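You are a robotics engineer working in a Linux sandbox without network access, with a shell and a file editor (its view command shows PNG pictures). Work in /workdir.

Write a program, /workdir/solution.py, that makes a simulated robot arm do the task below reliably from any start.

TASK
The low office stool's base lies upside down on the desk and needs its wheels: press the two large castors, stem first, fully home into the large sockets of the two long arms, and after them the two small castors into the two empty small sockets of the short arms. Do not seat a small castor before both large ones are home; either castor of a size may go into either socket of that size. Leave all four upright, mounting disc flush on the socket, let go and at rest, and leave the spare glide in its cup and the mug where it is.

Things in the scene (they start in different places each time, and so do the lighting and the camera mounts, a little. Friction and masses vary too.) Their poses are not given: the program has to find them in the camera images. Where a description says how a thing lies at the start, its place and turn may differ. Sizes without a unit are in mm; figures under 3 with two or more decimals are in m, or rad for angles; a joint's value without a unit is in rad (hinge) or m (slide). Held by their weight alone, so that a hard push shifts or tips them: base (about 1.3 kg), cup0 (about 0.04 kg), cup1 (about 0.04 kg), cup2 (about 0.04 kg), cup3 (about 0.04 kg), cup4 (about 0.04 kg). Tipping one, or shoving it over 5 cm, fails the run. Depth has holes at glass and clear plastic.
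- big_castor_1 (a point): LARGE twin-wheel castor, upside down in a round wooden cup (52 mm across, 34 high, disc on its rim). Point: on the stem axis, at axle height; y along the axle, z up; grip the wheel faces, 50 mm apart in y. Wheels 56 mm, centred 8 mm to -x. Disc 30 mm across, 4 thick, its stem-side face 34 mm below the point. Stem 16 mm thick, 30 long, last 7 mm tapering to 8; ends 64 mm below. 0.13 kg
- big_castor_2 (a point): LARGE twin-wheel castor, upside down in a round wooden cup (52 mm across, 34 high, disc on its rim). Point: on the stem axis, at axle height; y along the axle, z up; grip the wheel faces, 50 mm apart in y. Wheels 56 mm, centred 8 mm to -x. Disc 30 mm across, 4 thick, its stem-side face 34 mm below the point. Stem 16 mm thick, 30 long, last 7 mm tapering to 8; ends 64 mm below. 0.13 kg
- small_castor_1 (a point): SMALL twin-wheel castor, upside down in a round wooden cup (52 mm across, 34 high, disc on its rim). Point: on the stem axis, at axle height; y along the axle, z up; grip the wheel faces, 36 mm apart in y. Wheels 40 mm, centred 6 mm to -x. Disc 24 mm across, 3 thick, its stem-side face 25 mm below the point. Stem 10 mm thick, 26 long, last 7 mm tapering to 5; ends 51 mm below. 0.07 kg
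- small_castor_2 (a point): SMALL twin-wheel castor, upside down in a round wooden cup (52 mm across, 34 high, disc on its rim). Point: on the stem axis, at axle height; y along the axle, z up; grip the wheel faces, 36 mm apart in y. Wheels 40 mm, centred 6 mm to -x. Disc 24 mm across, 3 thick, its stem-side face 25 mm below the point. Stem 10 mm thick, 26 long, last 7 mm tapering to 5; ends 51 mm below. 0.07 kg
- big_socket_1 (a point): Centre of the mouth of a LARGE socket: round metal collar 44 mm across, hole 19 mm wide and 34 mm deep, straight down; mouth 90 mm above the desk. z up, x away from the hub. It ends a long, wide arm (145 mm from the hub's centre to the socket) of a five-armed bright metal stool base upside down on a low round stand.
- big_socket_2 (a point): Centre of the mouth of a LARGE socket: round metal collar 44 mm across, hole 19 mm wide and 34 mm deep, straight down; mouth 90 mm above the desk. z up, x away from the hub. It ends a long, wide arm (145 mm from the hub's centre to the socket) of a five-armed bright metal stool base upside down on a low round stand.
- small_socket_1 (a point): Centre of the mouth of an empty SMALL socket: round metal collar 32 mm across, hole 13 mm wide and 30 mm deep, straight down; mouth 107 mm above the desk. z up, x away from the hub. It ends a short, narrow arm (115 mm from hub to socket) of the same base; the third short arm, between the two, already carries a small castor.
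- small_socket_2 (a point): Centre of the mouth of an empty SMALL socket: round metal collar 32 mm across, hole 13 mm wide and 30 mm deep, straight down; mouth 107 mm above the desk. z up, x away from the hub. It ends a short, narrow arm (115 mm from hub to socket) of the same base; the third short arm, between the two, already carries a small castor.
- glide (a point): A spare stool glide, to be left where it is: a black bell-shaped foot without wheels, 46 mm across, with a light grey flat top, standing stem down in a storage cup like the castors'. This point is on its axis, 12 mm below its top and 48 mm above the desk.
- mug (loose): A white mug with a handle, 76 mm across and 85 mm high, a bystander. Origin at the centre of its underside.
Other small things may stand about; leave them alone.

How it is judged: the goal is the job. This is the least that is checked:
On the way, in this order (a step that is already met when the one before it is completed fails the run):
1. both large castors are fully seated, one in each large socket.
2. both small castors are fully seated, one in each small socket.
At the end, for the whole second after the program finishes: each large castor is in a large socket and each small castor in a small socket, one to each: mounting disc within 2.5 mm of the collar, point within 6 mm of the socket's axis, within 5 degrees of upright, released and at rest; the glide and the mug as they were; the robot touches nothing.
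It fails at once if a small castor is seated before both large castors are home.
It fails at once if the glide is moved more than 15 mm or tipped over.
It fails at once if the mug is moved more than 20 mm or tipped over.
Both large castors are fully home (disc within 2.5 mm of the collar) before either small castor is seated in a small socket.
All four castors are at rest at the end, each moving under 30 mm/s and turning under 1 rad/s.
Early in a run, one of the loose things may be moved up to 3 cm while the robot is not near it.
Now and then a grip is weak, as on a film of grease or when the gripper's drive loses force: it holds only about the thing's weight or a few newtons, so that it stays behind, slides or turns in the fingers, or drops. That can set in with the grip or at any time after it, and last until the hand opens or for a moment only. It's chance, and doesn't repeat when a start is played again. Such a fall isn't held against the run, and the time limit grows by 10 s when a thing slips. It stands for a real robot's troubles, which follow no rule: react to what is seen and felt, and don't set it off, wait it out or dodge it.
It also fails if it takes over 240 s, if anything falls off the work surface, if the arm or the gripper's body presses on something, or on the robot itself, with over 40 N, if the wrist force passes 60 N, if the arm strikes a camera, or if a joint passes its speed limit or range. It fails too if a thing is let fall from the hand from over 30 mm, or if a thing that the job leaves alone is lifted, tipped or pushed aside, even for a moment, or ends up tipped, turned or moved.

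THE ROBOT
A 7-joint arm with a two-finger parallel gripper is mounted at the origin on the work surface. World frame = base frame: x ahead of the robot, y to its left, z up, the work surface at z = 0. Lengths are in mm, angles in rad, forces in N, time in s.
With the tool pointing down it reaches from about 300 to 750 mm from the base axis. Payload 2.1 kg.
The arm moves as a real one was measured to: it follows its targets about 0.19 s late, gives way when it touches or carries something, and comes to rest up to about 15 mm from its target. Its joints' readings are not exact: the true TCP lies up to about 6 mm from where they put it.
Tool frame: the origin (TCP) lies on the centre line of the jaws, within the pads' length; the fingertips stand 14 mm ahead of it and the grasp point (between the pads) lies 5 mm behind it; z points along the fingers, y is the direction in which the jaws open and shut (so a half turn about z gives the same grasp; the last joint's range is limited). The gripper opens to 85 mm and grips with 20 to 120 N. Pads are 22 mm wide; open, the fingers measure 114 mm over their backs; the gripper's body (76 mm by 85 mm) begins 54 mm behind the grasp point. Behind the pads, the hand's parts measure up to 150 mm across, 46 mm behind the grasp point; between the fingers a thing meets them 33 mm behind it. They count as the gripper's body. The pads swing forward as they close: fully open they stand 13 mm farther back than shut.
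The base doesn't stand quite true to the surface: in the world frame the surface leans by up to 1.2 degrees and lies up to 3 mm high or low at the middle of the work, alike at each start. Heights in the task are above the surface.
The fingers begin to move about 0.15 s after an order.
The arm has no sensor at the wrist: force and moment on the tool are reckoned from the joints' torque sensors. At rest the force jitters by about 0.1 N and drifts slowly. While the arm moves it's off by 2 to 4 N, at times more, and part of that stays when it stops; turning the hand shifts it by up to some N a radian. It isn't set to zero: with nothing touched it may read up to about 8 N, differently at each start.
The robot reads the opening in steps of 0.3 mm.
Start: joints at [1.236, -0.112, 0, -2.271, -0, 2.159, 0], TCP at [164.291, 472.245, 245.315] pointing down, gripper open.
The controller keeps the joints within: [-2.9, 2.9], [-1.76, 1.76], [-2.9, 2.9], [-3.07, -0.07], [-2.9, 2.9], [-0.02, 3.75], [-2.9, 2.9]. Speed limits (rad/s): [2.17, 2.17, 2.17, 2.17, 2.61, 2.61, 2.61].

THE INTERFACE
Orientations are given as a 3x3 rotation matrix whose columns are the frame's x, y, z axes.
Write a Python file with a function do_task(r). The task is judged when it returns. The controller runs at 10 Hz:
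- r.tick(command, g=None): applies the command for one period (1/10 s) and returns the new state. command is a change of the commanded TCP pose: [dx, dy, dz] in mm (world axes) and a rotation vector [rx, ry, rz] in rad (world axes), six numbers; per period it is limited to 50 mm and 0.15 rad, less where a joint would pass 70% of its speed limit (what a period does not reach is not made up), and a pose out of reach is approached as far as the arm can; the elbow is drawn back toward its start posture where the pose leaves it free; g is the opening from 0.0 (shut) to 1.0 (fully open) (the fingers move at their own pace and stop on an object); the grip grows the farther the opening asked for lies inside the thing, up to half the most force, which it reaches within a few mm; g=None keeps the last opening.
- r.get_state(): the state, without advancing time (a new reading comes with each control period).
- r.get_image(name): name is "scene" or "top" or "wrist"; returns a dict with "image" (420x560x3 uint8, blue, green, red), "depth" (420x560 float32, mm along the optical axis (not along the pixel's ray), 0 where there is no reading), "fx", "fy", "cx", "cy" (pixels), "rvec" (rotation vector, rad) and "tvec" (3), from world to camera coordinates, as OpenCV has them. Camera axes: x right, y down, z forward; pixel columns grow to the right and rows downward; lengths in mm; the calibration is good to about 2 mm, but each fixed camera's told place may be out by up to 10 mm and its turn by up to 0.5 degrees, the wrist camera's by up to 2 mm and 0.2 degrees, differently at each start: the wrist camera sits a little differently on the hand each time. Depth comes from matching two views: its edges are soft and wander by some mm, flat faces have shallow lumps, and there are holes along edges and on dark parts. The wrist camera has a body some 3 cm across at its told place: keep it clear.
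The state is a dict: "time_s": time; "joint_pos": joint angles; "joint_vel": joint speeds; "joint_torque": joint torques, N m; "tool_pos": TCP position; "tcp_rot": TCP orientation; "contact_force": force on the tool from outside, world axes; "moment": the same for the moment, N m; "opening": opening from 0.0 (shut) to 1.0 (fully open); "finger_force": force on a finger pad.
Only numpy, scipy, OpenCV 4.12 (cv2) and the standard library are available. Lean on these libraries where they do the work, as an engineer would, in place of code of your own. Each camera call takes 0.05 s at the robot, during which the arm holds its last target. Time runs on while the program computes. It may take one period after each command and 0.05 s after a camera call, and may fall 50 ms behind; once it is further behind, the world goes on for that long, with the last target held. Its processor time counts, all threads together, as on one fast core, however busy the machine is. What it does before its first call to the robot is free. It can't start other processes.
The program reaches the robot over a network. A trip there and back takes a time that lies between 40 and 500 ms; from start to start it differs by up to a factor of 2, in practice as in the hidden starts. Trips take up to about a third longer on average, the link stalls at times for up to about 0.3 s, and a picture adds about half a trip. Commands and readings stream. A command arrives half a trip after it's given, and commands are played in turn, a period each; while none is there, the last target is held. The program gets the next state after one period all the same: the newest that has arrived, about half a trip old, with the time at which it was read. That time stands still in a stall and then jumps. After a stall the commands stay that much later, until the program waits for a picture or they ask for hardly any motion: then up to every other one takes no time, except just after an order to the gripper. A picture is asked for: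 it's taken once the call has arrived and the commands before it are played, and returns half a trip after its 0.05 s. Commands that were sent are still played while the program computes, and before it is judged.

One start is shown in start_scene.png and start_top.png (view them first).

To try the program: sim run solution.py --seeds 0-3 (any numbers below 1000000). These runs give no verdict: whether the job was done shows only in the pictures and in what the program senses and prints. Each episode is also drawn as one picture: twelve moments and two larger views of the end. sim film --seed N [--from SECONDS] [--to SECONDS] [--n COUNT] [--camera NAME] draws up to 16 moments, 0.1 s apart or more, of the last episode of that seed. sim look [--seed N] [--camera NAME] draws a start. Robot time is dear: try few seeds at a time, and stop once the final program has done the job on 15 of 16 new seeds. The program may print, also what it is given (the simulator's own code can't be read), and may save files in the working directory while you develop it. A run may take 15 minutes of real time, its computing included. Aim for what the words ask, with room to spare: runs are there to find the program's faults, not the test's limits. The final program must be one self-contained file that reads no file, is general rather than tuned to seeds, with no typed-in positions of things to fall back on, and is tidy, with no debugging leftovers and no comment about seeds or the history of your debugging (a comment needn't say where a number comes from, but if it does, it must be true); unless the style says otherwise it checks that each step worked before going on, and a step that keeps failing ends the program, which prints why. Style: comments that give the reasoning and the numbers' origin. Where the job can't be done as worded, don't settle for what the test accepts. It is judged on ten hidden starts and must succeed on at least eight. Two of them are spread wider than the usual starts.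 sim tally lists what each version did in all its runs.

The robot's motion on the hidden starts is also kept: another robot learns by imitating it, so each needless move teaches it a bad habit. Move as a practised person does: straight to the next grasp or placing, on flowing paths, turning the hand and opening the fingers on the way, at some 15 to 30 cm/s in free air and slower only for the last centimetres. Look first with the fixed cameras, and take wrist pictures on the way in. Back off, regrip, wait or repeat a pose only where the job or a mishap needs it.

View /workdir/start_scene.png

View /workdir/start_top.png

```bash
cd /workdir; ls -la; sim --help; nproc; python3 -c "import cv2,scipy,numpy;print(cv2.__version__,scipy.__version__,numpy.__version__)"; python3 -c "import matplotlib"
```

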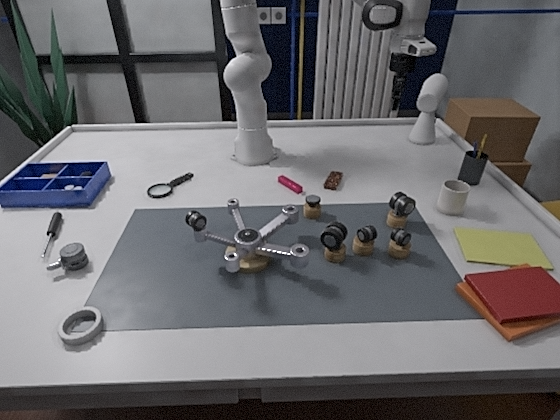

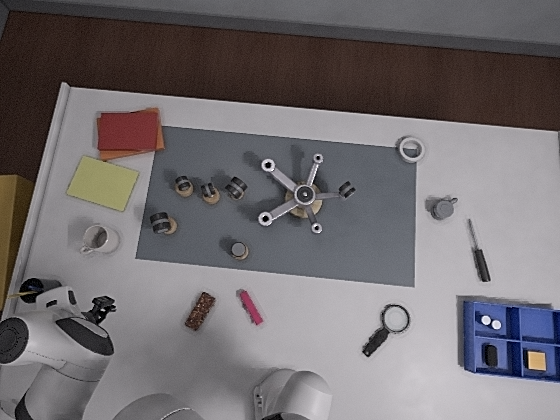

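```text
total 684
drwxr-xr-x  3 agent agent   4096 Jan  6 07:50 .
drwxr-xr-x 23 root  root    4096 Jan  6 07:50 ..
drwxr-xr-x  2 agent agent   4096 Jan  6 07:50 pics
-rw-r--r--  1 agent agent 350332 Jan  1  1970 start_scene.png
-rw-r--r--  1 agent agent 333138 Jan  1  1970 start_top.png
usage: sim [-h] {run,look,film,tally} ...

positional arguments:
  {run,look,film,tally}

options:
  -h, --help            show this help message and exit
4
4.12.0 1.16.1 2.3.5
Traceback (most recent call last):
  File "<string>", line 1, in <module>
    import matplotlib
ModuleNotFoundError: No module named 'matplotlib'
```

```bash
cd /workdir; for c in run look film tally; do sim $c --help; done; ls pics; sim tally
```

```text
usage: sim run [-h] [--seeds SEEDS] [--film] program

positional arguments:
  program

options:
  -h, --help     show this help message and exit
  --seeds SEEDS
  --film
usage: sim look [-h] [--seed SEED] [--camera CAMERA]

options:
  -h, --help       show this help message and exit
  --seed SEED
  --camera CAMERA
usage: sim film [-h] [--seed SEED] [--from START] [--to STOP] [--n N]
                [--camera CAMERA]

options:
  -h, --help       show this help message and exit
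  --seed SEED
  --from START
  --to STOP
  --n N
  --camera CAMERA
usage: sim tally [-h] [program]

positional arguments:
  program

options:
  -h, --help  show this help message and exit
no runs yet
```

```bash
cd /workdir; mkdir -p data; cat > cap.py <<'E'
import numpy as np, pickle, time, os, glob
def do_task(r):
    s=r.get_state(); print(s)
    d={'s':s}
    for n in ['top','scene','wrist']:
        d[n]=r.get_image(n); print(n, r.get_state()['time_s'])
    tag='%d'%(abs(d['top']['tvec'].ravel()[0])*1000)
    print('tag',tag)
    pickle.dump(d,open('/workdir/data/start_%s.pkl'%tag,'wb'))
    for n in ['top','scene','wrist']:
        print({k:v for k,v in d[n].items() if k not in('image','depth')})
E
time sim run cap.py --seeds 0-7; ls data pics
```

```text
seed 0: ran (2.9 s)
  peaks (forces smoothed over 0.04 s; joint_speed as a share of its limit): {'wrist_N': 0.03, 'joint_speed': 0.0}
  printed:
    {'time_s': 0.0, 'joint_pos': array([ 1.23598648e+00, -1.12487381e-01,  2.57029006e-05, -2.27443553e+00,
           -3.02458155e-07,  2.15926718e+00,  2.55660128e-05]), 'joint_vel': array([-0.00100121, -0.00035504, -0.00086177, -0.00020484,  0.00043146,
            0.00118967, -0.0001015 ]), 'joint_torque': array([  0.79874744, -28.14905116,   0.68931009,  23.7090502 ,
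             0.89989138,   2.06981136,  -0.09057413]), 'tool_pos': array([163.82520471, 470.92447813, 244.11822701]), 'tcp_rot': array([[ 3.28588274e-01,  9.44472856e-01, -8.77909264e-04],
           [ 9.44469459e-01, -3.28589446e-01, -2.53314980e-03],
           [-2.68096294e-03,  3.20483080e-06, -9.99996406e-01]]), 'contact_force': array([ 2.35025105,  2.96469656, -4.86683229]), 'moment': array([ 0.37756436, -0.60562821, -0.18858897]), 'finger_force': 0.0, 'opening': 1.0002810304449647}
    top 0.35
    scene 0.9167
    wrist 1.45
    tag 78351
    {'fx': 382.97619302676844, 'fy': 382.97619302676844, 'cx': 273.2972538530615, 'cy': 207.36372643557047, 'rvec': array([ 2.08137001, -2.13631125,  0.24818424]), 'tvec': array([  78.35131683,  532.39393169, 1116.33973996])}
    {'fx': 357.3383240750748, 'fy': 357.3383240750748, 'cx': 274.1254177319482, 'cy': 210.01834449744453, 'rvec': array([ 1.66262301,  1.63094029, -0.84395474]), 'tvec': array([ -89.65510696, -223.89267677, 1426.47308428])}
    {'fx': 328.2757124389153, 'fy': 328.2757124389153, 'cx': 284.9379264297085, 'cy': 213.61706494048792, 'rvec': array([-0.51180161, -3.02073644, -0.43612513]), 'tvec': array([   7.0817771 , -515.30745904,  236.191233  ])}
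seed 1: ran (2.91 s)
  peaks (forces smoothed over 0.04 s; joint_speed as a share of its limit): {'wrist_N': 0.03, 'joint_speed': 0.0}
  printed:
    {'time_s': 0.0, 'joint_pos': array([ 1.23600281e+00, -1.12472416e-01,  2.92978858e-06, -2.27445179e+00,
            4.31046003e-06,  2.15931038e+00, -6.71068215e-06]), 'joint_vel': array([-8.71850956e-04, -2.65225076e-05,  8.25957495e-04,  5.60430333e-04,
            5.42496652e-04,  5.18206124e-04,  1.51933747e-04]), 'joint_torque': array([  0.83855102, -26.5839589 ,   0.78724228,  24.71869429,
             0.5548096 ,   3.30660524,  -0.09705633]), 'tool_pos': array([163.82834997, 470.92707615, 244.10718679]), 'tcp_rot': array([[ 3.28566161e-01,  9.44480547e-01, -8.80029458e-04],
           [ 9.44477186e-01, -3.28567340e-01, -2.51973533e-03],
           [-2.66898994e-03, -3.26798158e-06, -9.99996438e-01]]), 'contact_force': array([ 0.01257939, -3.93323301, -1.28484383]), 'moment': array([-0.18832494,  0.05101487, -0.1878961 ]), 'finger_force': 0.0, 'opening': 1.0002810304449647}
    top 0.35
    scene 0.9083
    wrist 1.4417
    tag 104848
    {'fx': 382.97619302676844, 'fy': 382.97619302676844, 'cx': 273.2972538530615, 'cy': 207.36372643557047, 'rvec': array([ 2.05989808, -2.14100671,  0.24686352]), 'tvec': array([ 104.84840928,  521.81378168, 1134.05831599])}
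    {'fx': 357.3383240750748, 'fy': 357.3383240750748, 'cx': 274.1254177319482, 'cy': 210.01834449744453, 'rvec': array([ 1.66749306,  1.57956641, -0.84268022]), 'tvec': array([-115.76144922, -222.10674989, 1409.58795262])}
    {'fx': 328.2757124389153, 'fy': 328.2757124389153, 'cx': 284.9379264297085, 'cy': 213.61706494048792, 'rvec': array([-0.51180169, -3.02073631, -0.43612533]), 'tvec': array([   7.08318739, -515.30683217,  236.18899341])}
seed 2: ran (2.5 s)
  peaks (forces smoothed over 0.04 s; joint_speed as a share of its limit): {'wrist_N': 0.03, 'joint_speed': 0.0}
  printed:
    {'time_s': 0.0, 'joint_pos': array([ 1.23602479e+00, -1.12471857e-01,  1.34323422e-05, -2.27443705e+00,
           -1.34557794e-05,  2.15932348e+00,  4.17203524e-06]), 'joint_vel': array([ 4.34839330e-04,  3.26425526e-04,  4.00981241e-04, -8.49751084e-04,
            4.33294603e-04,  6.68380860e-05, -1.21512657e-04]), 'joint_torque': array([ 4.72586693e-02, -2.81567041e+01, -3.21956272e-03,  2.50915034e+01,
            2.79174872e-01,  2.98876922e+00,  2.15164668e-02]), 'tool_pos': array([163.81920783, 470.94033078, 244.11471189]), 'tcp_rot': array([[ 3.28536535e-01,  9.44490875e-01, -8.55917089e-04],
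           [ 9.44487568e-01, -3.28537650e-01, -2.49924668e-03],
           [-2.64171667e-03,  1.26907950e-05, -9.99996511e-01]]), 'contact_force': array([-0.18960198, -0.58873696, -4.47116005]), 'moment': array([ 0.16607917,  0.31183895, -0.0506122 ]), 'finger_force': 0.0, 'opening': 1.0002810304449647}
    top 0.3
    scene 0.675
    wrist 1.0417
    tag 118345
    {'fx': 382.97619302676844, 'fy': 382.97619302676844, 'cx': 273.2972538530615, 'cy': 207.36372643557047, 'rvec': array([ 2.00740349, -2.20933878,  0.26839657]), 'tvec': array([ 118.34554573,  530.30773473, 1143.89691936])}
    {'fx': 357.3383240750748, 'fy': 357.3383240750748, 'cx': 274.1254177319482, 'cy': 210.01834449744453, 'rvec': array([ 1.66701092,  1.63099932, -0.87766973]), 'tvec': array([ -70.45738742, -237.26429831, 1434.0796196 ])}
    {'fx': 328.2757124389153, 'fy': 328.2757124389153, 'cx': 284.9379264297085, 'cy': 213.61706494048792, 'rvec': array([-0.51180206, -3.02073615, -0.43612566]), 'tvec': array([   7.0828333 , -515.30469833,  236.18781766])}
seed 3: ran (3.48 s)
  peaks (forces smoothed over 0.04 s; joint_speed as a share of its limit): {'wrist_N': 0.03, 'joint_speed': 0.0}
  printed:
    {'time_s': 0.0, 'joint_pos': array([ 1.23600895e+00, -1.12474795e-01, -2.87758931e-06, -2.27443891e+00,
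            2.62884017e-05,  2.15930177e+00,  9.32123038e-06]), 'joint_vel': array([-2.69140225e-05,  5.01013510e-04, -3.03720190e-04, -6.43786411e-04,
            4.71933803e-06, -6.91505117e-04, -2.36872389e-04]), 'joint_torque': array([  0.76154243, -25.16095645,   0.65547487,  21.75953061,
             0.70598037,   2.18059851,   0.0539606 ]), 'tool_pos': array([163.82559425, 470.9314485 , 244.11344328]), 'tcp_rot': array([[ 3.28592480e-01,  9.44471376e-01, -8.95724496e-04],
           [ 9.44468048e-01, -3.28593700e-01, -2.50723328e-03],
           [-2.66233949e-03, -2.21251656e-05, -9.99996456e-01]]), 'contact_force': array([1.73588357, 0.72810161, 1.59788653]), 'moment': array([ 0.09906539, -0.14940115, -0.05161353]), 'finger_force': 0.0, 'opening': 1.0002810304449647}
    top 0.5083
    scene 1.1583
    wrist 1.9667
    tag 76388
    {'fx': 382.97619302676844, 'fy': 382.97619302676844, 'cx': 273.2972538530615, 'cy': 207.36372643557047, 'rvec': array([ 2.14653771, -2.09581977,  0.21372986]), 'tvec': array([  76.38861159,  516.24040883, 1155.63364978])}
    {'fx': 357.3383240750748, 'fy': 357.3383240750748, 'cx': 274.1254177319482, 'cy': 210.01834449744453, 'rvec': array([ 1.67165398,  1.62400546, -0.86180611]), 'tvec': array([ -75.96835589, -241.28501332, 1433.65674171])}
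    {'fx': 328.2757124389153, 'fy': 328.2757124389153, 'cx': 284.9379264297085, 'cy': 213.61706494048792, 'rvec': array([-0.51180198, -3.02073645, -0.43612534]), 'tvec': array([   7.08176997, -515.30608211,  236.19000792])}
seed 4: ran (3.03 s)
  peaks (forces smoothed over 0.04 s; joint_speed as a share of its limit): {'wrist_N': 0.03, 'joint_speed': 0.0}
  printed:
    {'time_s': 0.0, 'joint_pos': array([ 1.23600666e+00, -1.12471728e-01,  8.82113483e-06, -2.27442582e+00,
            7.71681247e-06,  2.15930066e+00, -2.61149778e-05]), 'joint_vel': array([-3.72365247e-04, -3.81512141e-04, -5.35263597e-04,  3.78489204e-06,
            3.43993603e-04, -3.30463477e-04, -2.39165989e-04]), 'joint_torque': array([ -1.93627194, -26.79416201,  -1.97240207,  24.55019442,
            -0.37555999,   3.37036702,  -0.24711575]), 'tool_pos': array([163.82592592, 470.93644396, 244.11773664]), 'tcp_rot': array([[ 3.28540472e-01,  9.44489486e-01, -8.76942604e-04],
           [ 9.44486166e-01, -3.28541642e-01, -2.50432971e-03],
           [-2.65342524e-03, -5.48649470e-06, -9.99996480e-01]]), 'contact_force': array([-5.15386151, -1.0997501 , -1.17459705]), 'moment': array([-0.08715885,  0.78972242, -0.29761718]), 'finger_force': 0.0, 'opening': 1.0002810304449647}
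    top 0.4333
    scene 1.025
    wrist 1.5583
    tag 41927
    {'fx': 382.97619302676844, 'fy': 382.97619302676844, 'cx': 273.2972538530615, 'cy': 207.36372643557047, 'rvec': array([ 2.1854609 , -2.01435396,  0.24894183]), 'tvec': array([  41.92779193,  532.94280009, 1134.26025655])}
    {'fx': 357.3383240750748, 'fy': 357.3383240750748, 'cx': 274.1254177319482, 'cy': 210.01834449744453, 'rvec': array([ 1.65496456,  1.5987617 , -0.88013712]), 'tvec': array([-105.56710687, -193.45037832, 1438.90016598])}
    {'fx': 328.2757124389153, 'fy': 328.2757124389153, 'cx': 284.9379264297085, 'cy': 213.61706494048792, 'rvec': array([-0.51180212, -3.02073628, -0.43612556]), 'tvec': array([   7.0837452 , -515.30762924,  236.18855764])}
seed 5: ran (3.03 s)
  peaks (forces smoothed over 0.04 s; joint_speed as a share of its limit): {'wrist_N': 0.03, 'joint_speed': 0.0}
  printed:
    {'time_s': 0.0, 'joint_pos': array([ 1.23601018e+00, -1.12489043e-01,  4.57507972e-06, -2.27446381e+00,
            1.08188845e-05,  2.15928014e+00, -3.10608568e-05]), 'joint_vel': array([-0.00055049, -0.00077283,  0.00013985, -0.00021863,  0.00039464,
           -0.00126896, -0.00075205]), 'joint_torque': array([ -0.09004583, -27.09203645,  -0.21607718,  24.92432989,
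             1.37914626,   3.80778077,   0.75371407]), 'tool_pos': array([163.81927015, 470.91801575, 244.10740106]), 'tcp_rot': array([[ 3.28538046e-01,  9.44490314e-01, -8.93368041e-04],
           [ 9.44486893e-01, -3.28539261e-01, -2.54223682e-03],
           [-2.69462453e-03, -8.55288740e-06, -9.99996369e-01]]), 'contact_force': array([ 0.03260035, -3.25209481, -0.86939992]), 'moment': array([-0.93704032, -0.18049715,  0.65505375]), 'finger_force': 0.0, 'opening': 1.0002810304449647}
    top 0.5
    scene 1.0417
    wrist 1.5833
    tag 120817
    {'fx': 382.97619302676844, 'fy': 382.97619302676844, 'cx': 273.2972538530615, 'cy': 207.36372643557047, 'rvec': array([ 2.00227831, -2.2192292 ,  0.25545444]), 'tvec': array([ 120.81782945,  513.1447275 , 1129.68458203])}
    {'fx': 357.3383240750748, 'fy': 357.3383240750748, 'cx': 274.1254177319482, 'cy': 210.01834449744453, 'rvec': array([ 1.64470318,  1.62839755, -0.84907584]), 'tvec': array([ -77.33609811, -222.96988153, 1427.35086574])}
    {'fx': 328.2757124389153, 'fy': 328.2757124389153, 'cx': 284.9379264297085, 'cy': 213.61706494048792, 'rvec': array([-0.51180191, -3.02073651, -0.43612526]), 'tvec': array([   7.08179039, -515.30482725,  236.18926953])}
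seed 6: ran (2.98 s)
  peaks (forces smoothed over 0.04 s; joint_speed as a share of its limit): {'wrist_N': 0.03, 'joint_speed': 0.0}
  printed:
    {'time_s': 0.0, 'joint_pos': array([ 1.23598501e+00, -1.12491726e-01,  3.98526326e-06, -2.27444592e+00,
           -1.88826172e-05,  2.15932066e+00, -2.80723548e-06]), 'joint_vel': array([-5.82837635e-05, -4.50763064e-04, -4.11437972e-04,  6.92171507e-05,
            1.84765920e-04, -3.84509157e-04, -1.55392252e-04]), 'joint_torque': array([ -1.41416218, -25.56475881,  -1.48340291,  21.29191393,
             0.38674474,   1.61818284,   0.35931212]), 'tool_pos': array([163.84229037, 470.929508  , 244.12036641]), 'tcp_rot': array([[ 3.28573537e-01,  9.44478008e-01, -8.50087372e-04],
           [ 9.44474719e-01, -3.28574636e-01, -2.49260537e-03],
           [-2.63352811e-03,  1.61181316e-05, -9.99996532e-01]]), 'contact_force': array([-0.90654013,  4.43799559,  0.36567771]), 'moment': array([0.60129064, 0.10048573, 0.28420181]), 'finger_force': 0.0, 'opening': 1.0002810304449647}
    top 0.3667
    scene 0.8917
    wrist 1.5333
    tag 47775
    {'fx': 382.97619302676844, 'fy': 382.97619302676844, 'cx': 273.2972538530615, 'cy': 207.36372643557047, 'rvec': array([ 2.14886198, -2.08969536,  0.23915188]), 'tvec': array([  47.77571224,  537.27595094, 1134.02967262])}
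    {'fx': 357.3383240750748, 'fy': 357.3383240750748, 'cx': 274.1254177319482, 'cy': 210.01834449744453, 'rvec': array([ 1.67561332,  1.61130901, -0.84323191]), 'tvec': array([-105.56921604, -225.65863038, 1423.73424077])}
    {'fx': 328.2757124389153, 'fy': 328.2757124389153, 'cx': 284.9379264297085, 'cy': 213.61706494048792, 'rvec': array([-0.51180194, -3.02073628, -0.43612554]), 'tvec': array([   7.0827851 , -515.30666534,  236.18920694])}
seed 7: ran (3.36 s)
  peaks (forces smoothed over 0.04 s; joint_speed as a share of its limit): {'wrist_N': 0.03, 'joint_speed': 0.0}
  printed:
    {'time_s': 0.0, 'joint_pos': array([ 1.23599100e+00, -1.12471171e-01,  5.05915363e-07, -2.27447008e+00,
            7.84845099e-06,  2.15928543e+00, -3.66558381e-06]), 'joint_vel': array([-7.65559994e-05,  8.89664506e-05,  5.96793725e-04, -7.11818837e-04,
            3.30697461e-04,  1.92815072e-04, -5.70431292e-04]), 'joint_torque': array([  1.00893785, -26.0717775 ,   0.83921092,  23.84605089,
             0.84653956,   3.09726397,   0.11176145]), 'tool_pos': array([163.829747  , 470.91144512, 244.09611667]), 'tcp_rot': array([[ 3.28584284e-01,  9.44474225e-01, -8.97720311e-04],
           [ 9.44470754e-01, -3.28585510e-01, -2.56068568e-03],
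           [-2.71347951e-03, -6.46950679e-06, -9.99996318e-01]]), 'contact_force': array([ 1.02986913, -3.02449754,  0.15024358]), 'moment': array([-0.34612191, -0.11033374,  0.02819776]), 'finger_force': 0.0, 'opening': 1.0002810304449647}
    top 0.5
    scene 1.2167
    wrist 1.8333
    tag 32935
    {'fx': 382.97619302676844, 'fy': 382.97619302676844, 'cx': 273.2972538530615, 'cy': 207.36372643557047, 'rvec': array([ 2.20670578, -1.98229998,  0.25827816]), 'tvec': array([  32.93560018,  533.69567873, 1115.01550514])}
    {'fx': 357.3383240750748, 'fy': 357.3383240750748, 'cx': 274.1254177319482, 'cy': 210.01834449744453, 'rvec': array([ 1.68304372,  1.58560489, -0.87592621]), 'tvec': array([ -88.66488203, -217.61659057, 1402.32654778])}
    {'fx': 328.2757124389153, 'fy': 328.2757124389153, 'cx': 284.9379264297085, 'cy': 213.61706494048792, 'rvec': array([-0.51180173, -3.02073625, -0.43612548]), 'tvec': array([   7.08504456, -515.30652864,  236.18657842])}
8 run
data:
start_104848.pkl
start_118345.pkl
start_120817.pkl
start_32935.pkl
start_41927.pkl
start_47775.pkl
start_76388.pkl
start_78351.pkl

pics:

real	0m14.578s
user	0m0.032s
sys	0m0.000s
```

```bash
cd /workdir; i=0; for t in 78351 104848 118345 76388 41927 120817 47775 32935; do mv data/start_$t.pkl data/s$i.pkl; i=$((i+1)); done
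cat > u.py <<'E'
import numpy as np, cv2, pickle
def cloud(im):
    R=cv2.Rodrigues(np.asarray(im['rvec'],float))[0]; t=np.asarray(im['tvec']).ravel()
    v,u=np.mgrid[:420,:560]; z=im['depth']
    P=np.stack([(u-im['cx'])/im['fx']*z,(v-im['cy'])/im['fy']*z,z],-1)
    W=(P-t)@R; W[z<=0]=np.nan
    return W
def hcol(h,lo=-10,hi=150):
    c=cv2.applyColorMap((np.clip(np.nan_to_num((h-lo)/(hi-lo)),0,1)*255).astype(np.uint8),cv2.COLORMAP_TURBO); c[np.isnan(h)]=0
    return c
E
cat > v.py <<'E'
from u import *
rows=[];T=[]
for i in range(8):
    d=pickle.load(open(f'data/s{i}.pkl','rb'))
    im=d['top']; W=cloud(im)
    T.append(im['image'])
    c=lambda a:cv2.resize(a[100:310,100:450],None,fx=2.5,fy=2.5,interpolation=cv2.INTER_CUBIC)
    rows.append(np.hstack([c(im['image']),c(hcol(W[...,2]))]))
    for n in ['top','scene','wrist']:
        im=d[n];R=cv2.Rodrigues(im['rvec'])[0];C=-R.T@im['tvec']
        if n=='wrist':
            s=d['s'];print(s['tcp_rot'].T@(C-s['tool_pos']), (s['tcp_rot'].T@R.T).round(3).tolist())
        else: print(n,C)
cv2.imwrite('pics/a.png',np.vstack(rows[:3]))
cv2.imwrite('pics/b.png',np.vstack([np.hstack(T[:3]),np.hstack(T[3:6]),np.hstack(T[6:]+[d['wrist']['image']])]))
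E
python3 v.py
```

View /workdir/pics/a.png

View /workdir/pics/b.png

```text
top [ 275.13572076   81.74891497 1205.57624911]
scene [1293.43119063   68.37692839  644.47791261]
[ -71.45008538    7.71283614 -127.93100969] [[0.001, 0.958, 0.285], [-1.0, 0.001, -0.001], [-0.001, -0.285, 0.958]]
top [ 252.72981499   94.03666171 1223.37885491]
scene [1297.84367007   47.64732065  602.49635562]
[ -71.45227076    7.70964496 -127.94068368] [[0.001, 0.958, 0.285], [-1.0, 0.001, -0.001], [-0.001, -0.285, 0.958]]
top [ 267.69137589  109.19030717 1232.94400843]
scene [1311.40936094   77.54654914  626.12695741]
[ -71.46031439    7.72220175 -127.93331899] [[0.001, 0.958, 0.285], [-1.0, 0.001, -0.001], [-0.001, -0.285, 0.958]]
top [ 280.25603942   92.64274165 1233.16762323]
scene [1311.93908765   63.02813719  627.85713824]
[ -71.4554061     7.71197003 -127.93578105] [[0.001, 0.958, 0.285], [-1.0, 0.001, -0.001], [-0.001, -0.285, 0.958]]
top [ 254.61071201   80.37276061 1225.17178476]
scene [1309.09076393   86.93232685  630.65465423]
[ -71.45767638    7.71351194 -127.93110615] [[0.001, 0.958, 0.285], [-1.0, 0.001, -0.001], [-0.001, -0.285, 0.958]]
top [ 264.73466862  104.46397823 1213.71518349]
scene [1301.62996935   58.51947734  628.77804329]
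[ -71.44620323    7.7111722  -127.93836062] [[0.001, 0.958, 0.285], [-1.0, 0.001, -0.001], [-0.001, -0.285, 0.958]]
top [ 290.14677814   79.52656683 1219.20533005]
scene [1296.01395395   65.85485196  636.47217914]
[ -71.4547861     7.70000564 -127.93008233] [[0.001, 0.958, 0.285], [-1.0, 0.001, -0.001], [-0.001, -0.285, 0.958]]
top [ 248.48110353   82.3244678  1208.57570352]
scene [1286.50002568   54.02132451  603.10659824]
[ -71.44318445    7.70601325 -127.94628222] [[0.001, 0.958, 0.285], [-1.0, 0.001, -0.001], [-0.001, -0.285, 0.958]]
```

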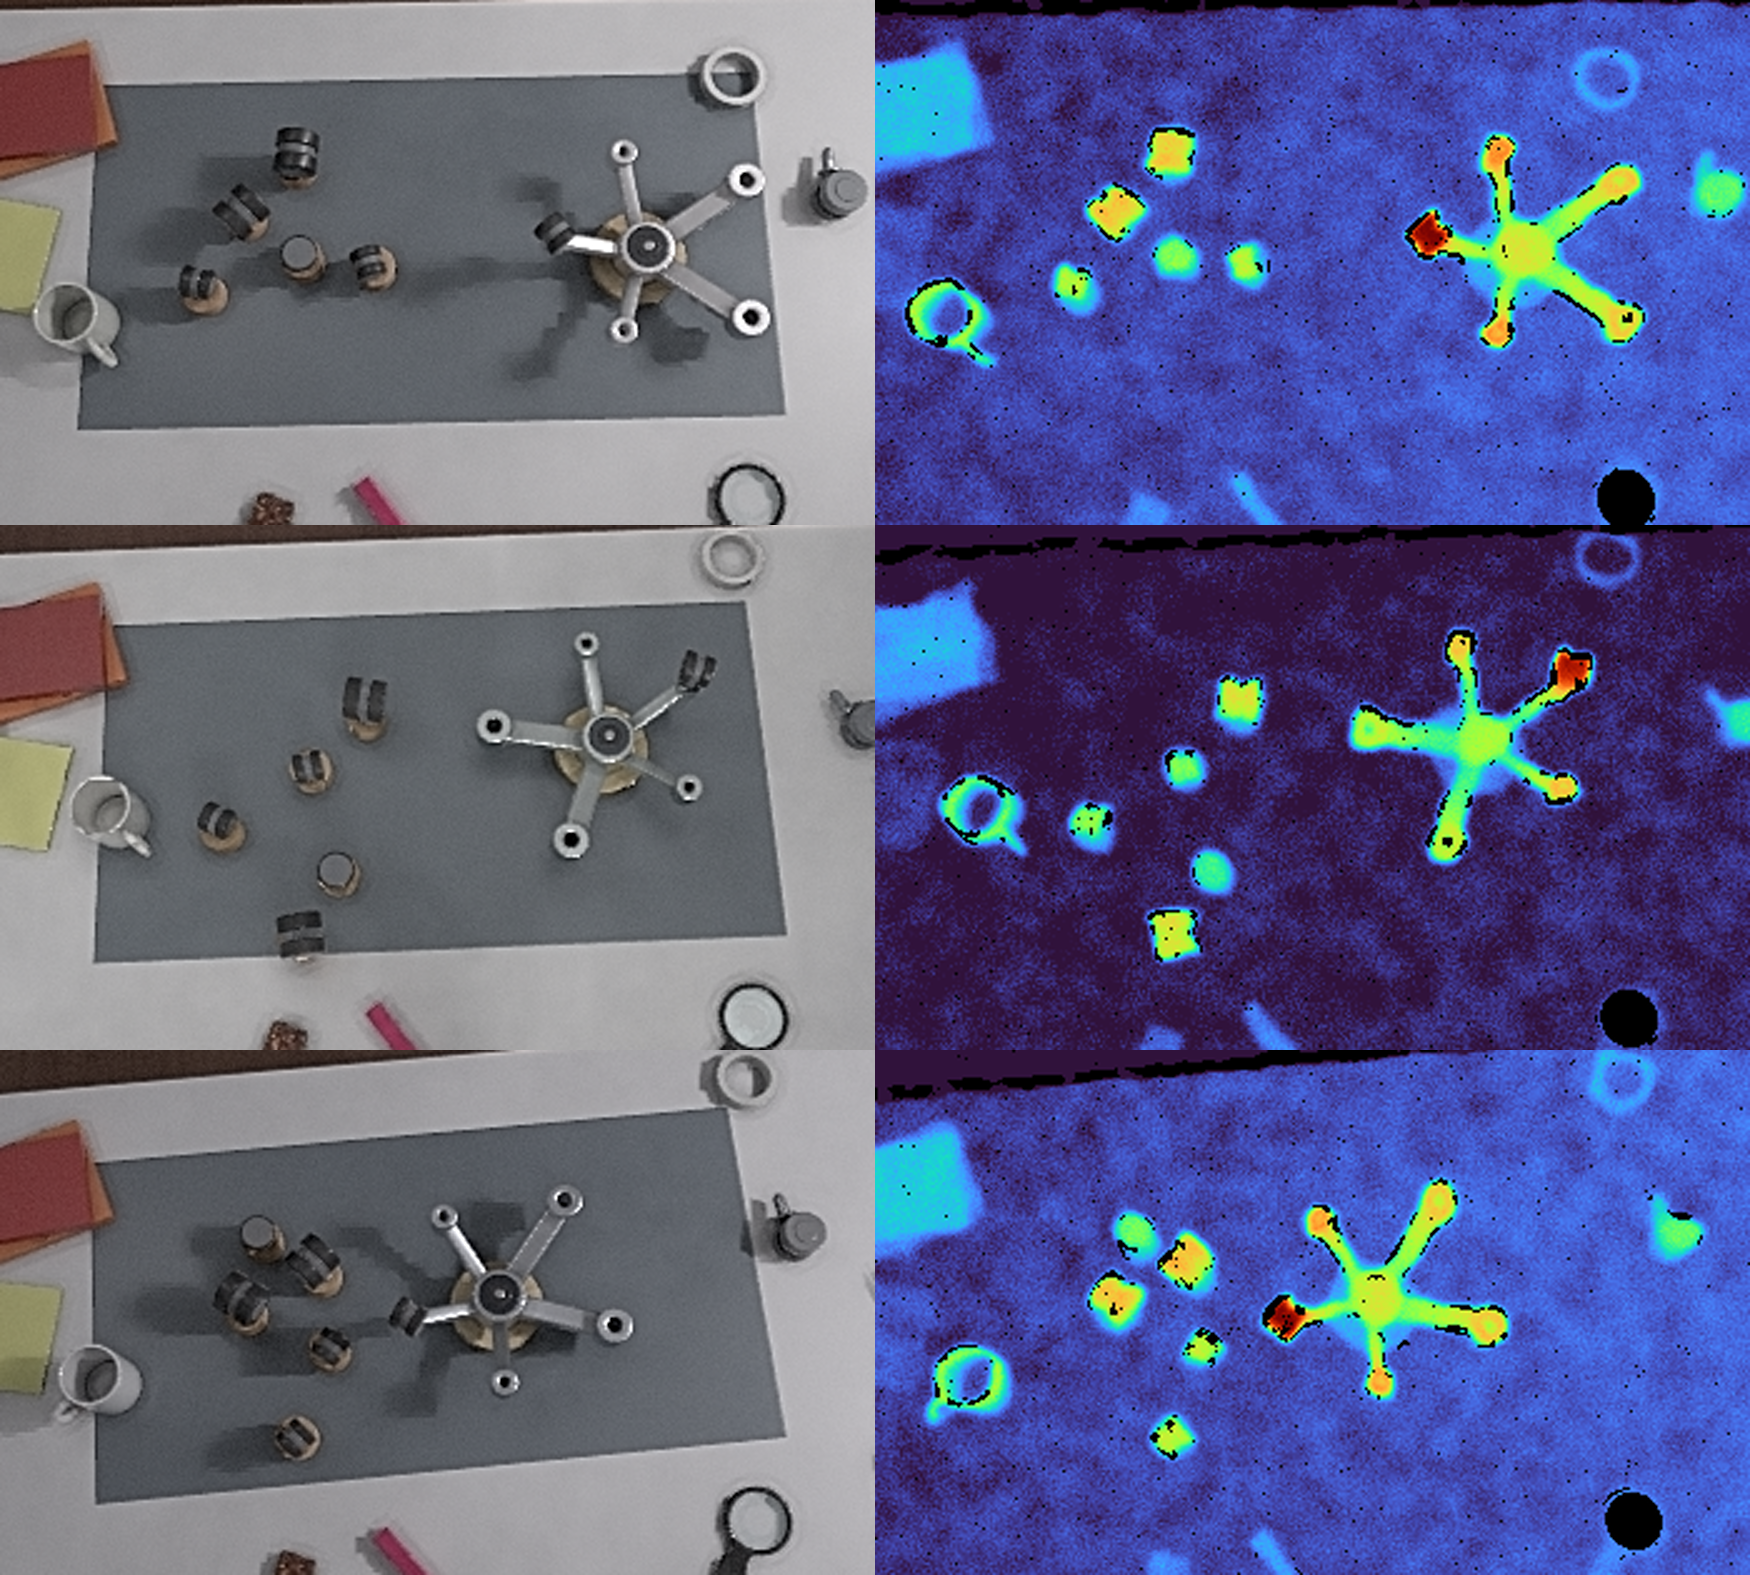

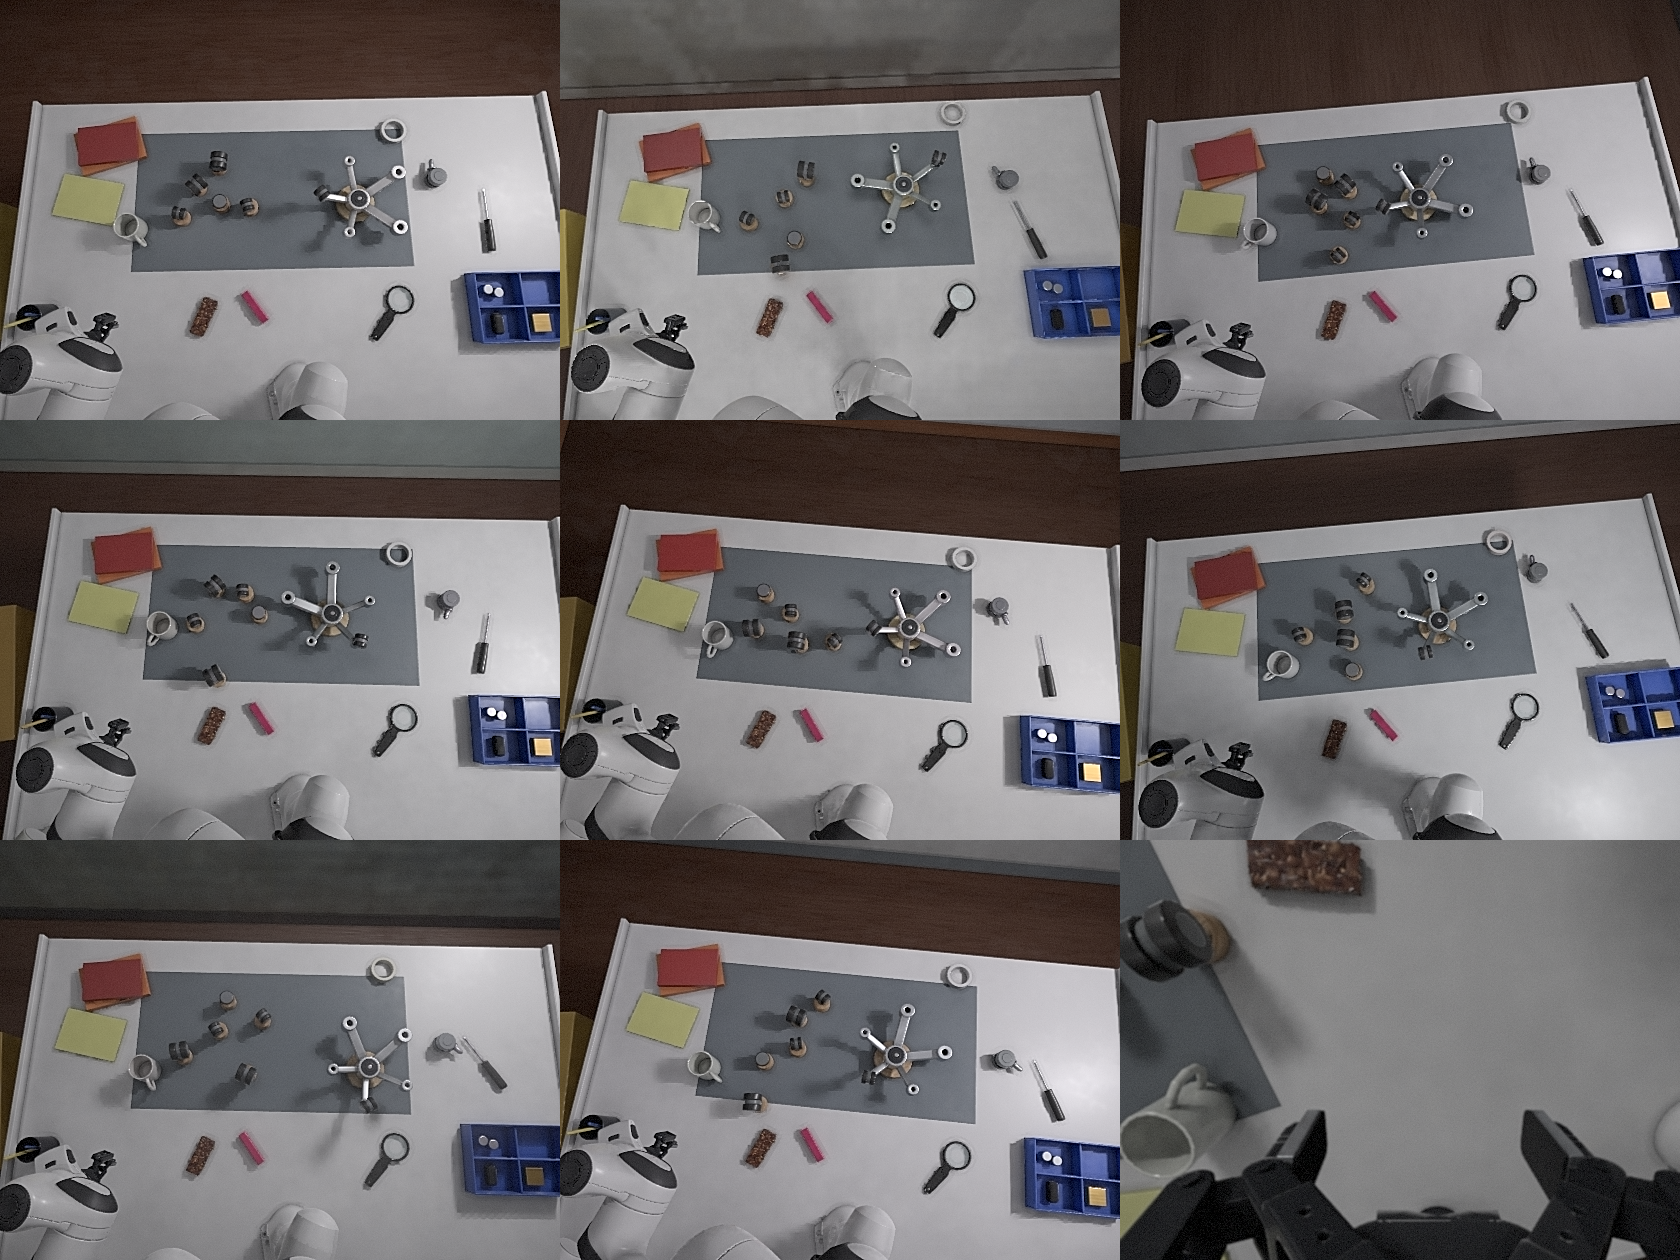

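```bash
cd /workdir; cat > v2.py <<'E'
from u import *
from scipy import ndimage as ndi
def plane(W):
    P=W[::3,::3].reshape(-1,3); P=P[np.isfinite(P[:,2])]
    P=P[(P[:,0]>200)&(P[:,0]<780)&(abs(P[:,1])<500)&(abs(P[:,2])<45)]
    A=np.c_[P[:,:2],np.ones(len(P))]; k=np.ones(len(P),bool)
    for t in (15,8,5,4):
        c=np.linalg.lstsq(A[k],P[k,2],rcond=None)[0]; k=abs(A@c-P[:,2])<t
    return c,np.std((A@c-P[:,2])[k])
out=[]
for i in range(8):
    d=pickle.load(open(f'data/s{i}.pkl','rb'))
    row=[]
    for n in ['top','scene']:
        W=cloud(d[n]); c,sd=plane(W); print(i,n,np.degrees(c[:2]).round(2),(c@[500,0,1]).round(1),sd.round(2))
        h=W[...,2]-W[...,:2]@c[:2]-c[2]
        ok=np.isfinite(h)&(W[...,0]>200)&(W[...,0]<800)&(abs(W[...,1])<599)
        H=np.full((200,400),np.nan); o=np.argsort(h[ok])
        H[((800-W[...,0][ok])/3).astype(int)[o].clip(0,199),((600-W[...,1][ok])/3).astype(int)[o]]=h[ok][o]
        row.append(cv2.resize(hcol(H),None,fx=2,fy=2,interpolation=0))
        if n=='top':
            m=ok&(h>40); L,k=ndi.label(m)
            for j in range(1,k+1):
                q=L==j
                if q.sum()>30: print('   ',q.sum(),W[q][:,:2].mean(0).round(),np.percentile(h[q],[50,90,98]).round())
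    out.append(np.hstack(row))
cv2.imwrite('pics/a.png',np.vstack(out[:4]))
E
python3 v2.py
```

View /workdir/pics/a.png

```text
0 top [-0.11 -0.51] 3.5 2.08
    275 [681. 232.] [83. 91. 95.]
    2131 [ 551. -213.] [ 71.  98. 144.]
    206 [ 622. -455.] [48. 52. 55.]
    289 [607. 299.] [84. 94. 97.]
    176 [555. 229.] [58. 64. 66.]
    140 [543. 143.] [63. 74. 78.]
    156 [522. 354.] [64. 74. 77.]
    333 [486. 504.] [58. 71. 73.]
    191 [ 257. -522.] [48. 55. 57.]
    2120 [217. 459.] [450. 574. 586.]
0 scene [-0.48 -0.29] 13.3 1.76
1 top [-0.17 -0.19] -7.4 2.06
    1964 [ 583. -123.] [ 71.  99. 144.]
    272 [648. 168.] [81. 92. 96.]
    213 [ 605. -485.] [50. 55. 58.]
    138 [566. 240.] [65. 73. 74.]
    164 [538. 523.] [59. 71. 74.]
    175 [506. 472.] [59. 69. 72.]
    156 [501. 360.] [64. 75. 77.]
    169 [436. 209.] [56. 61. 63.]
    269 [358. 252.] [85. 92. 95.]
    156 [ 251. -512.] [48. 53. 56.]
    761 [217. 496.] [443. 456. 542.]
    180 [212. 460.] [315. 344. 348.]
1 scene [ 0.1  -0.36] -6.2 1.77
2 top [ 0.2  -0.54] 4.1 2.05
    1912 [565. -37.] [ 71.  93. 142.]
    161 [675. 278.] [56. 61. 62.]
    149 [ 609. -421.] [48. 52. 55.]
    279 [622. 210.] [82. 94. 97.]
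    281 [582. 303.] [79. 94. 96.]
    102 [512. 203.] [67. 76. 77.]
    332 [504. 496.] [57. 68. 71.]
    138 [407. 246.] [69. 77. 79.]
    188 [ 265. -525.] [47. 52. 55.]
    1840 [218. 466.] [448. 573. 586.]
2 scene [-0.07 -0.17] -8.4 1.8
3 top [-0.09 -0.96] 7.8 2.1
    2073 [570. -84.] [ 70. 100. 147.]
    251 [639. 273.] [83. 92. 96.]
    147 [627. 187.] [63. 74. 78.]
    177 [ 621. -473.] [48. 52. 55.]
    117 [556. 136.] [57. 62. 64.]
    346 [510. 444.] [56. 66. 71.]
    138 [527. 338.] [67. 75. 77.]
    281 [358. 261.] [88. 95. 97.]
    189 [ 258. -527.] [48. 53. 56.]
    1083 [215. 470.] [446. 551. 578.]
    231 [218. 446.] [317. 344. 347.]
3 scene [ 0.01 -0.8 ] -3.0 1.82
4 top [-0.17 -0.6 ] -5.9 2.06
    135 [635. 320.] [55. 61. 64.]
    1992 [ 545. -170.] [ 72.  99. 146.]
    181 [ 648. -442.] [46. 50. 51.]
    142 [574. 225.] [64. 76. 78.]
    275 [506. 337.] [86. 95. 98.]
    300 [480. 455.] [56. 67. 70.]
    292 [474. 196.] [84. 92. 95.]
    154 [487.  82.] [66. 75. 78.]
    874 [218. 481.] [442. 524. 555.]
    187 [214. 451.] [328. 345. 348.]
    142 [ 253. -523.] [46. 52. 53.]
4 scene [-0.22 -0.59] 7.2 1.81
5 top [-0.09 -0.64] -0.7 2.05
    189 [ 664. -416.] [49. 53. 55.]
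    1915 [541. -86.] [ 72.  97. 146.]
    145 [683. 146.] [64. 75. 77.]
    272 [589. 213.] [83. 92. 95.]
    166 [529. 357.] [67. 76. 78.]
    280 [498. 216.] [85. 94. 96.]
    315 [442. 424.] [55. 66. 69.]
    152 [403. 203.] [56. 62. 65.]
    165 [ 256. -520.] [47. 53. 55.]
    1224 [216. 473.] [448. 559. 582.]
    275 [219. 457.] [304. 342. 347.]
5 scene [-0.19 -0.83] 4.1 1.81
6 top [ 0.01 -1.01] 3.0 2.08
    146 [694. 217.] [53. 59. 62.]
    166 [633.  98.] [64. 77. 79.]
    2089 [ 492. -234.] [ 72.  98. 148.]
    125 [589. 241.] [67. 77. 80.]
    198 [ 571. -481.] [48. 52. 54.]
    278 [513. 348.] [83. 91. 93.]
    312 [453. 459.] [56. 67. 70.]
    296 [450. 145.] [86. 94. 97.]
    160 [ 260. -527.] [46. 52. 54.]
    846 [215. 485.] [442. 478. 541.]
    211 [214. 448.] [314. 342. 346.]
6 scene [ 0.21 -0.59] 6.2 1.82
7 top [ 0.26 -0.69] 2.3 2.05
    152 [682. 139.] [64. 76. 80.]
    1983 [ 536. -117.] [ 71.  95. 145.]
    233 [611. 215.] [82. 91. 94.]
    131 [524. 205.] [66. 76. 78.]
    350 [434. 479.] [59. 70. 73.]
    199 [ 553. -444.] [50. 54. 56.]
    175 [471. 301.] [57. 61. 63.]
    321 [336. 307.] [85. 94. 96.]
    708 [218. 484.] [440. 448. 463.]
    224 [215. 445.] [319. 345. 348.]
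    179 [ 257. -527.] [47. 52. 54.]
7 scene [-0.39 -0.46] 3.6 1.74
```

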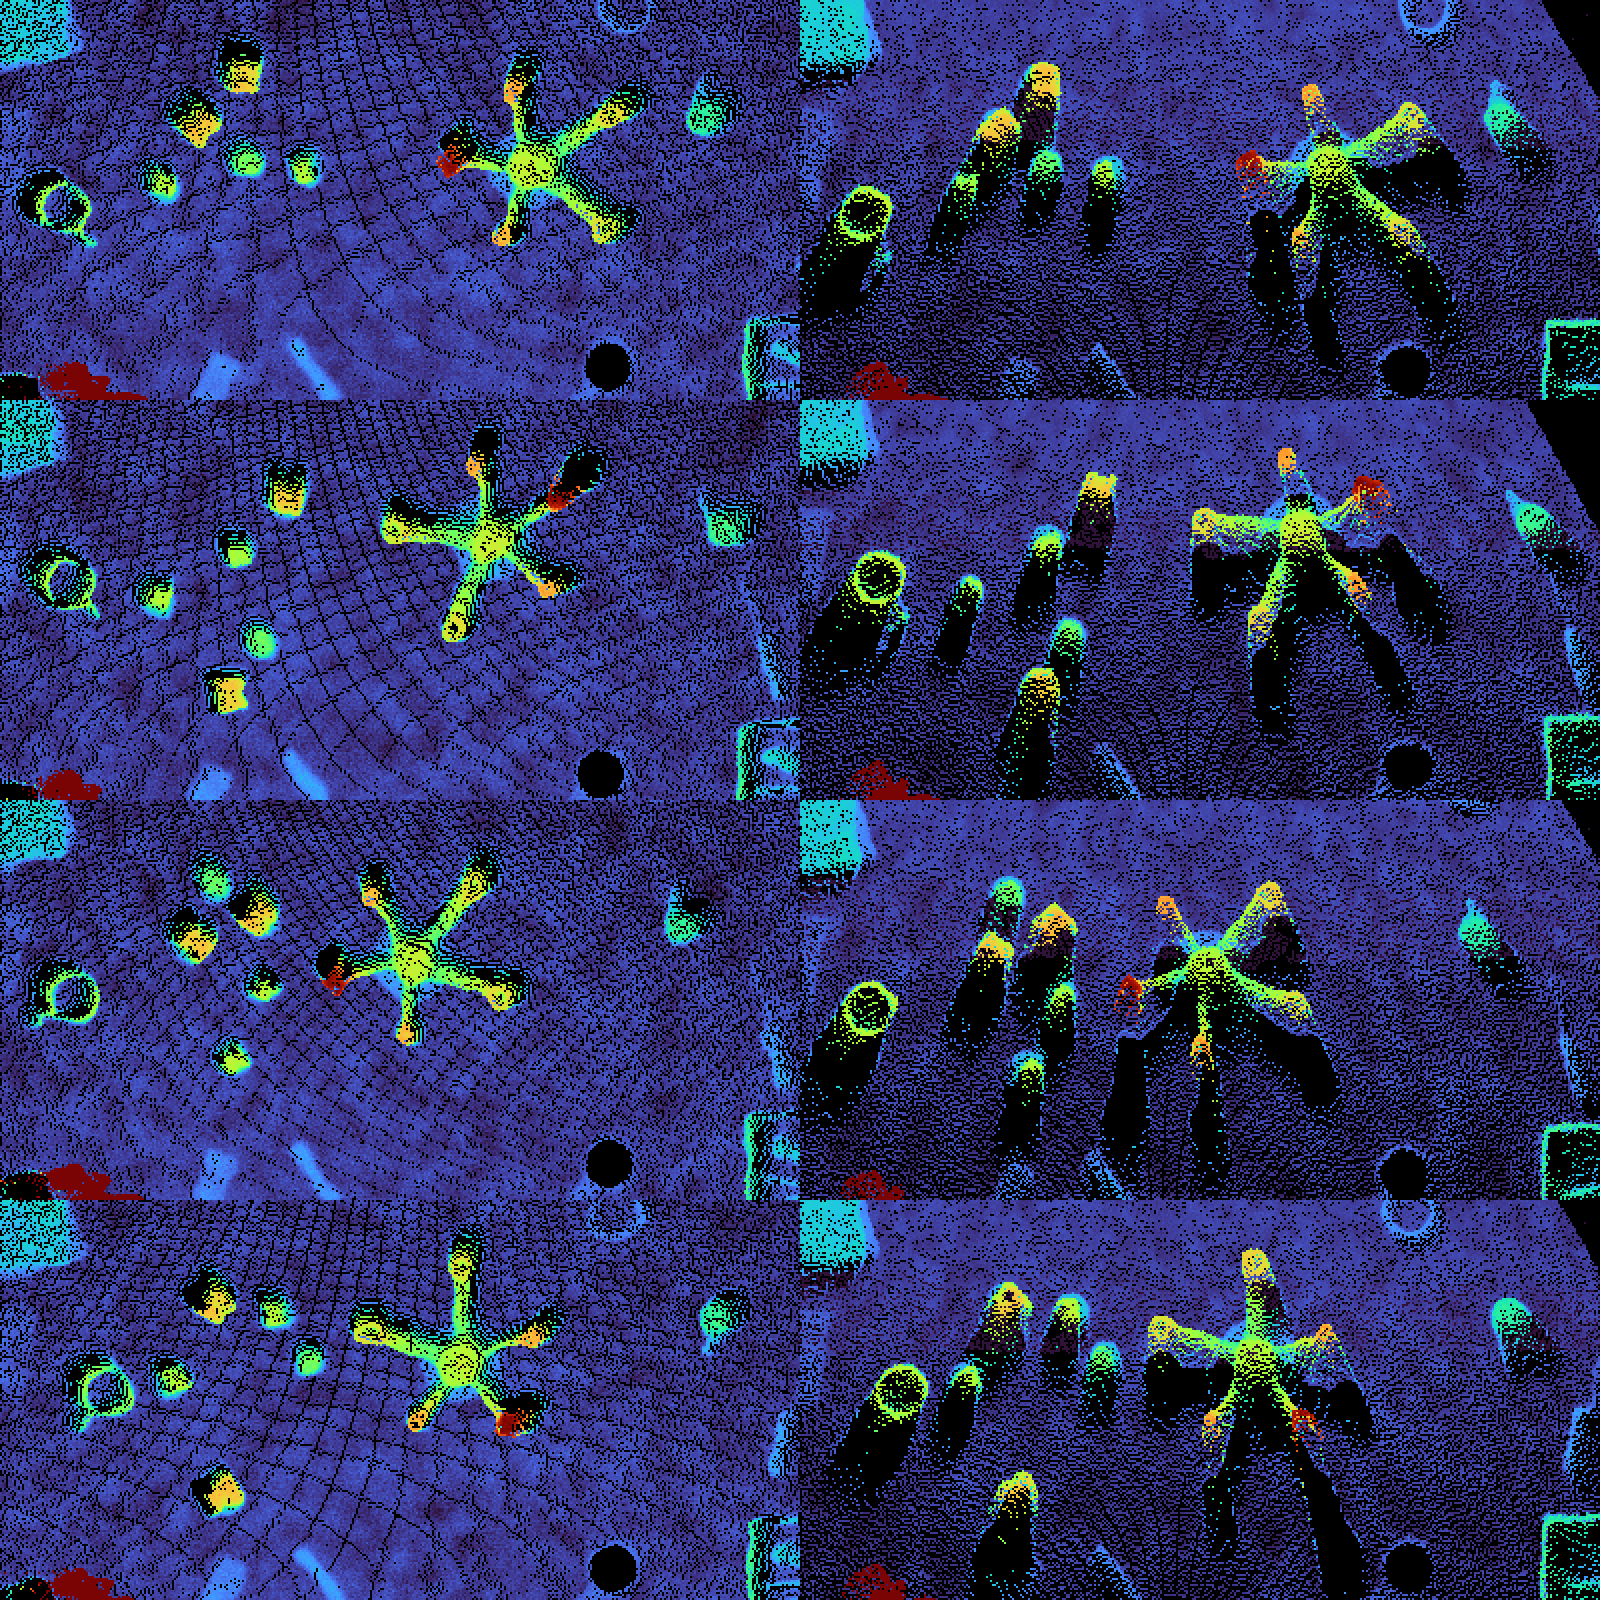

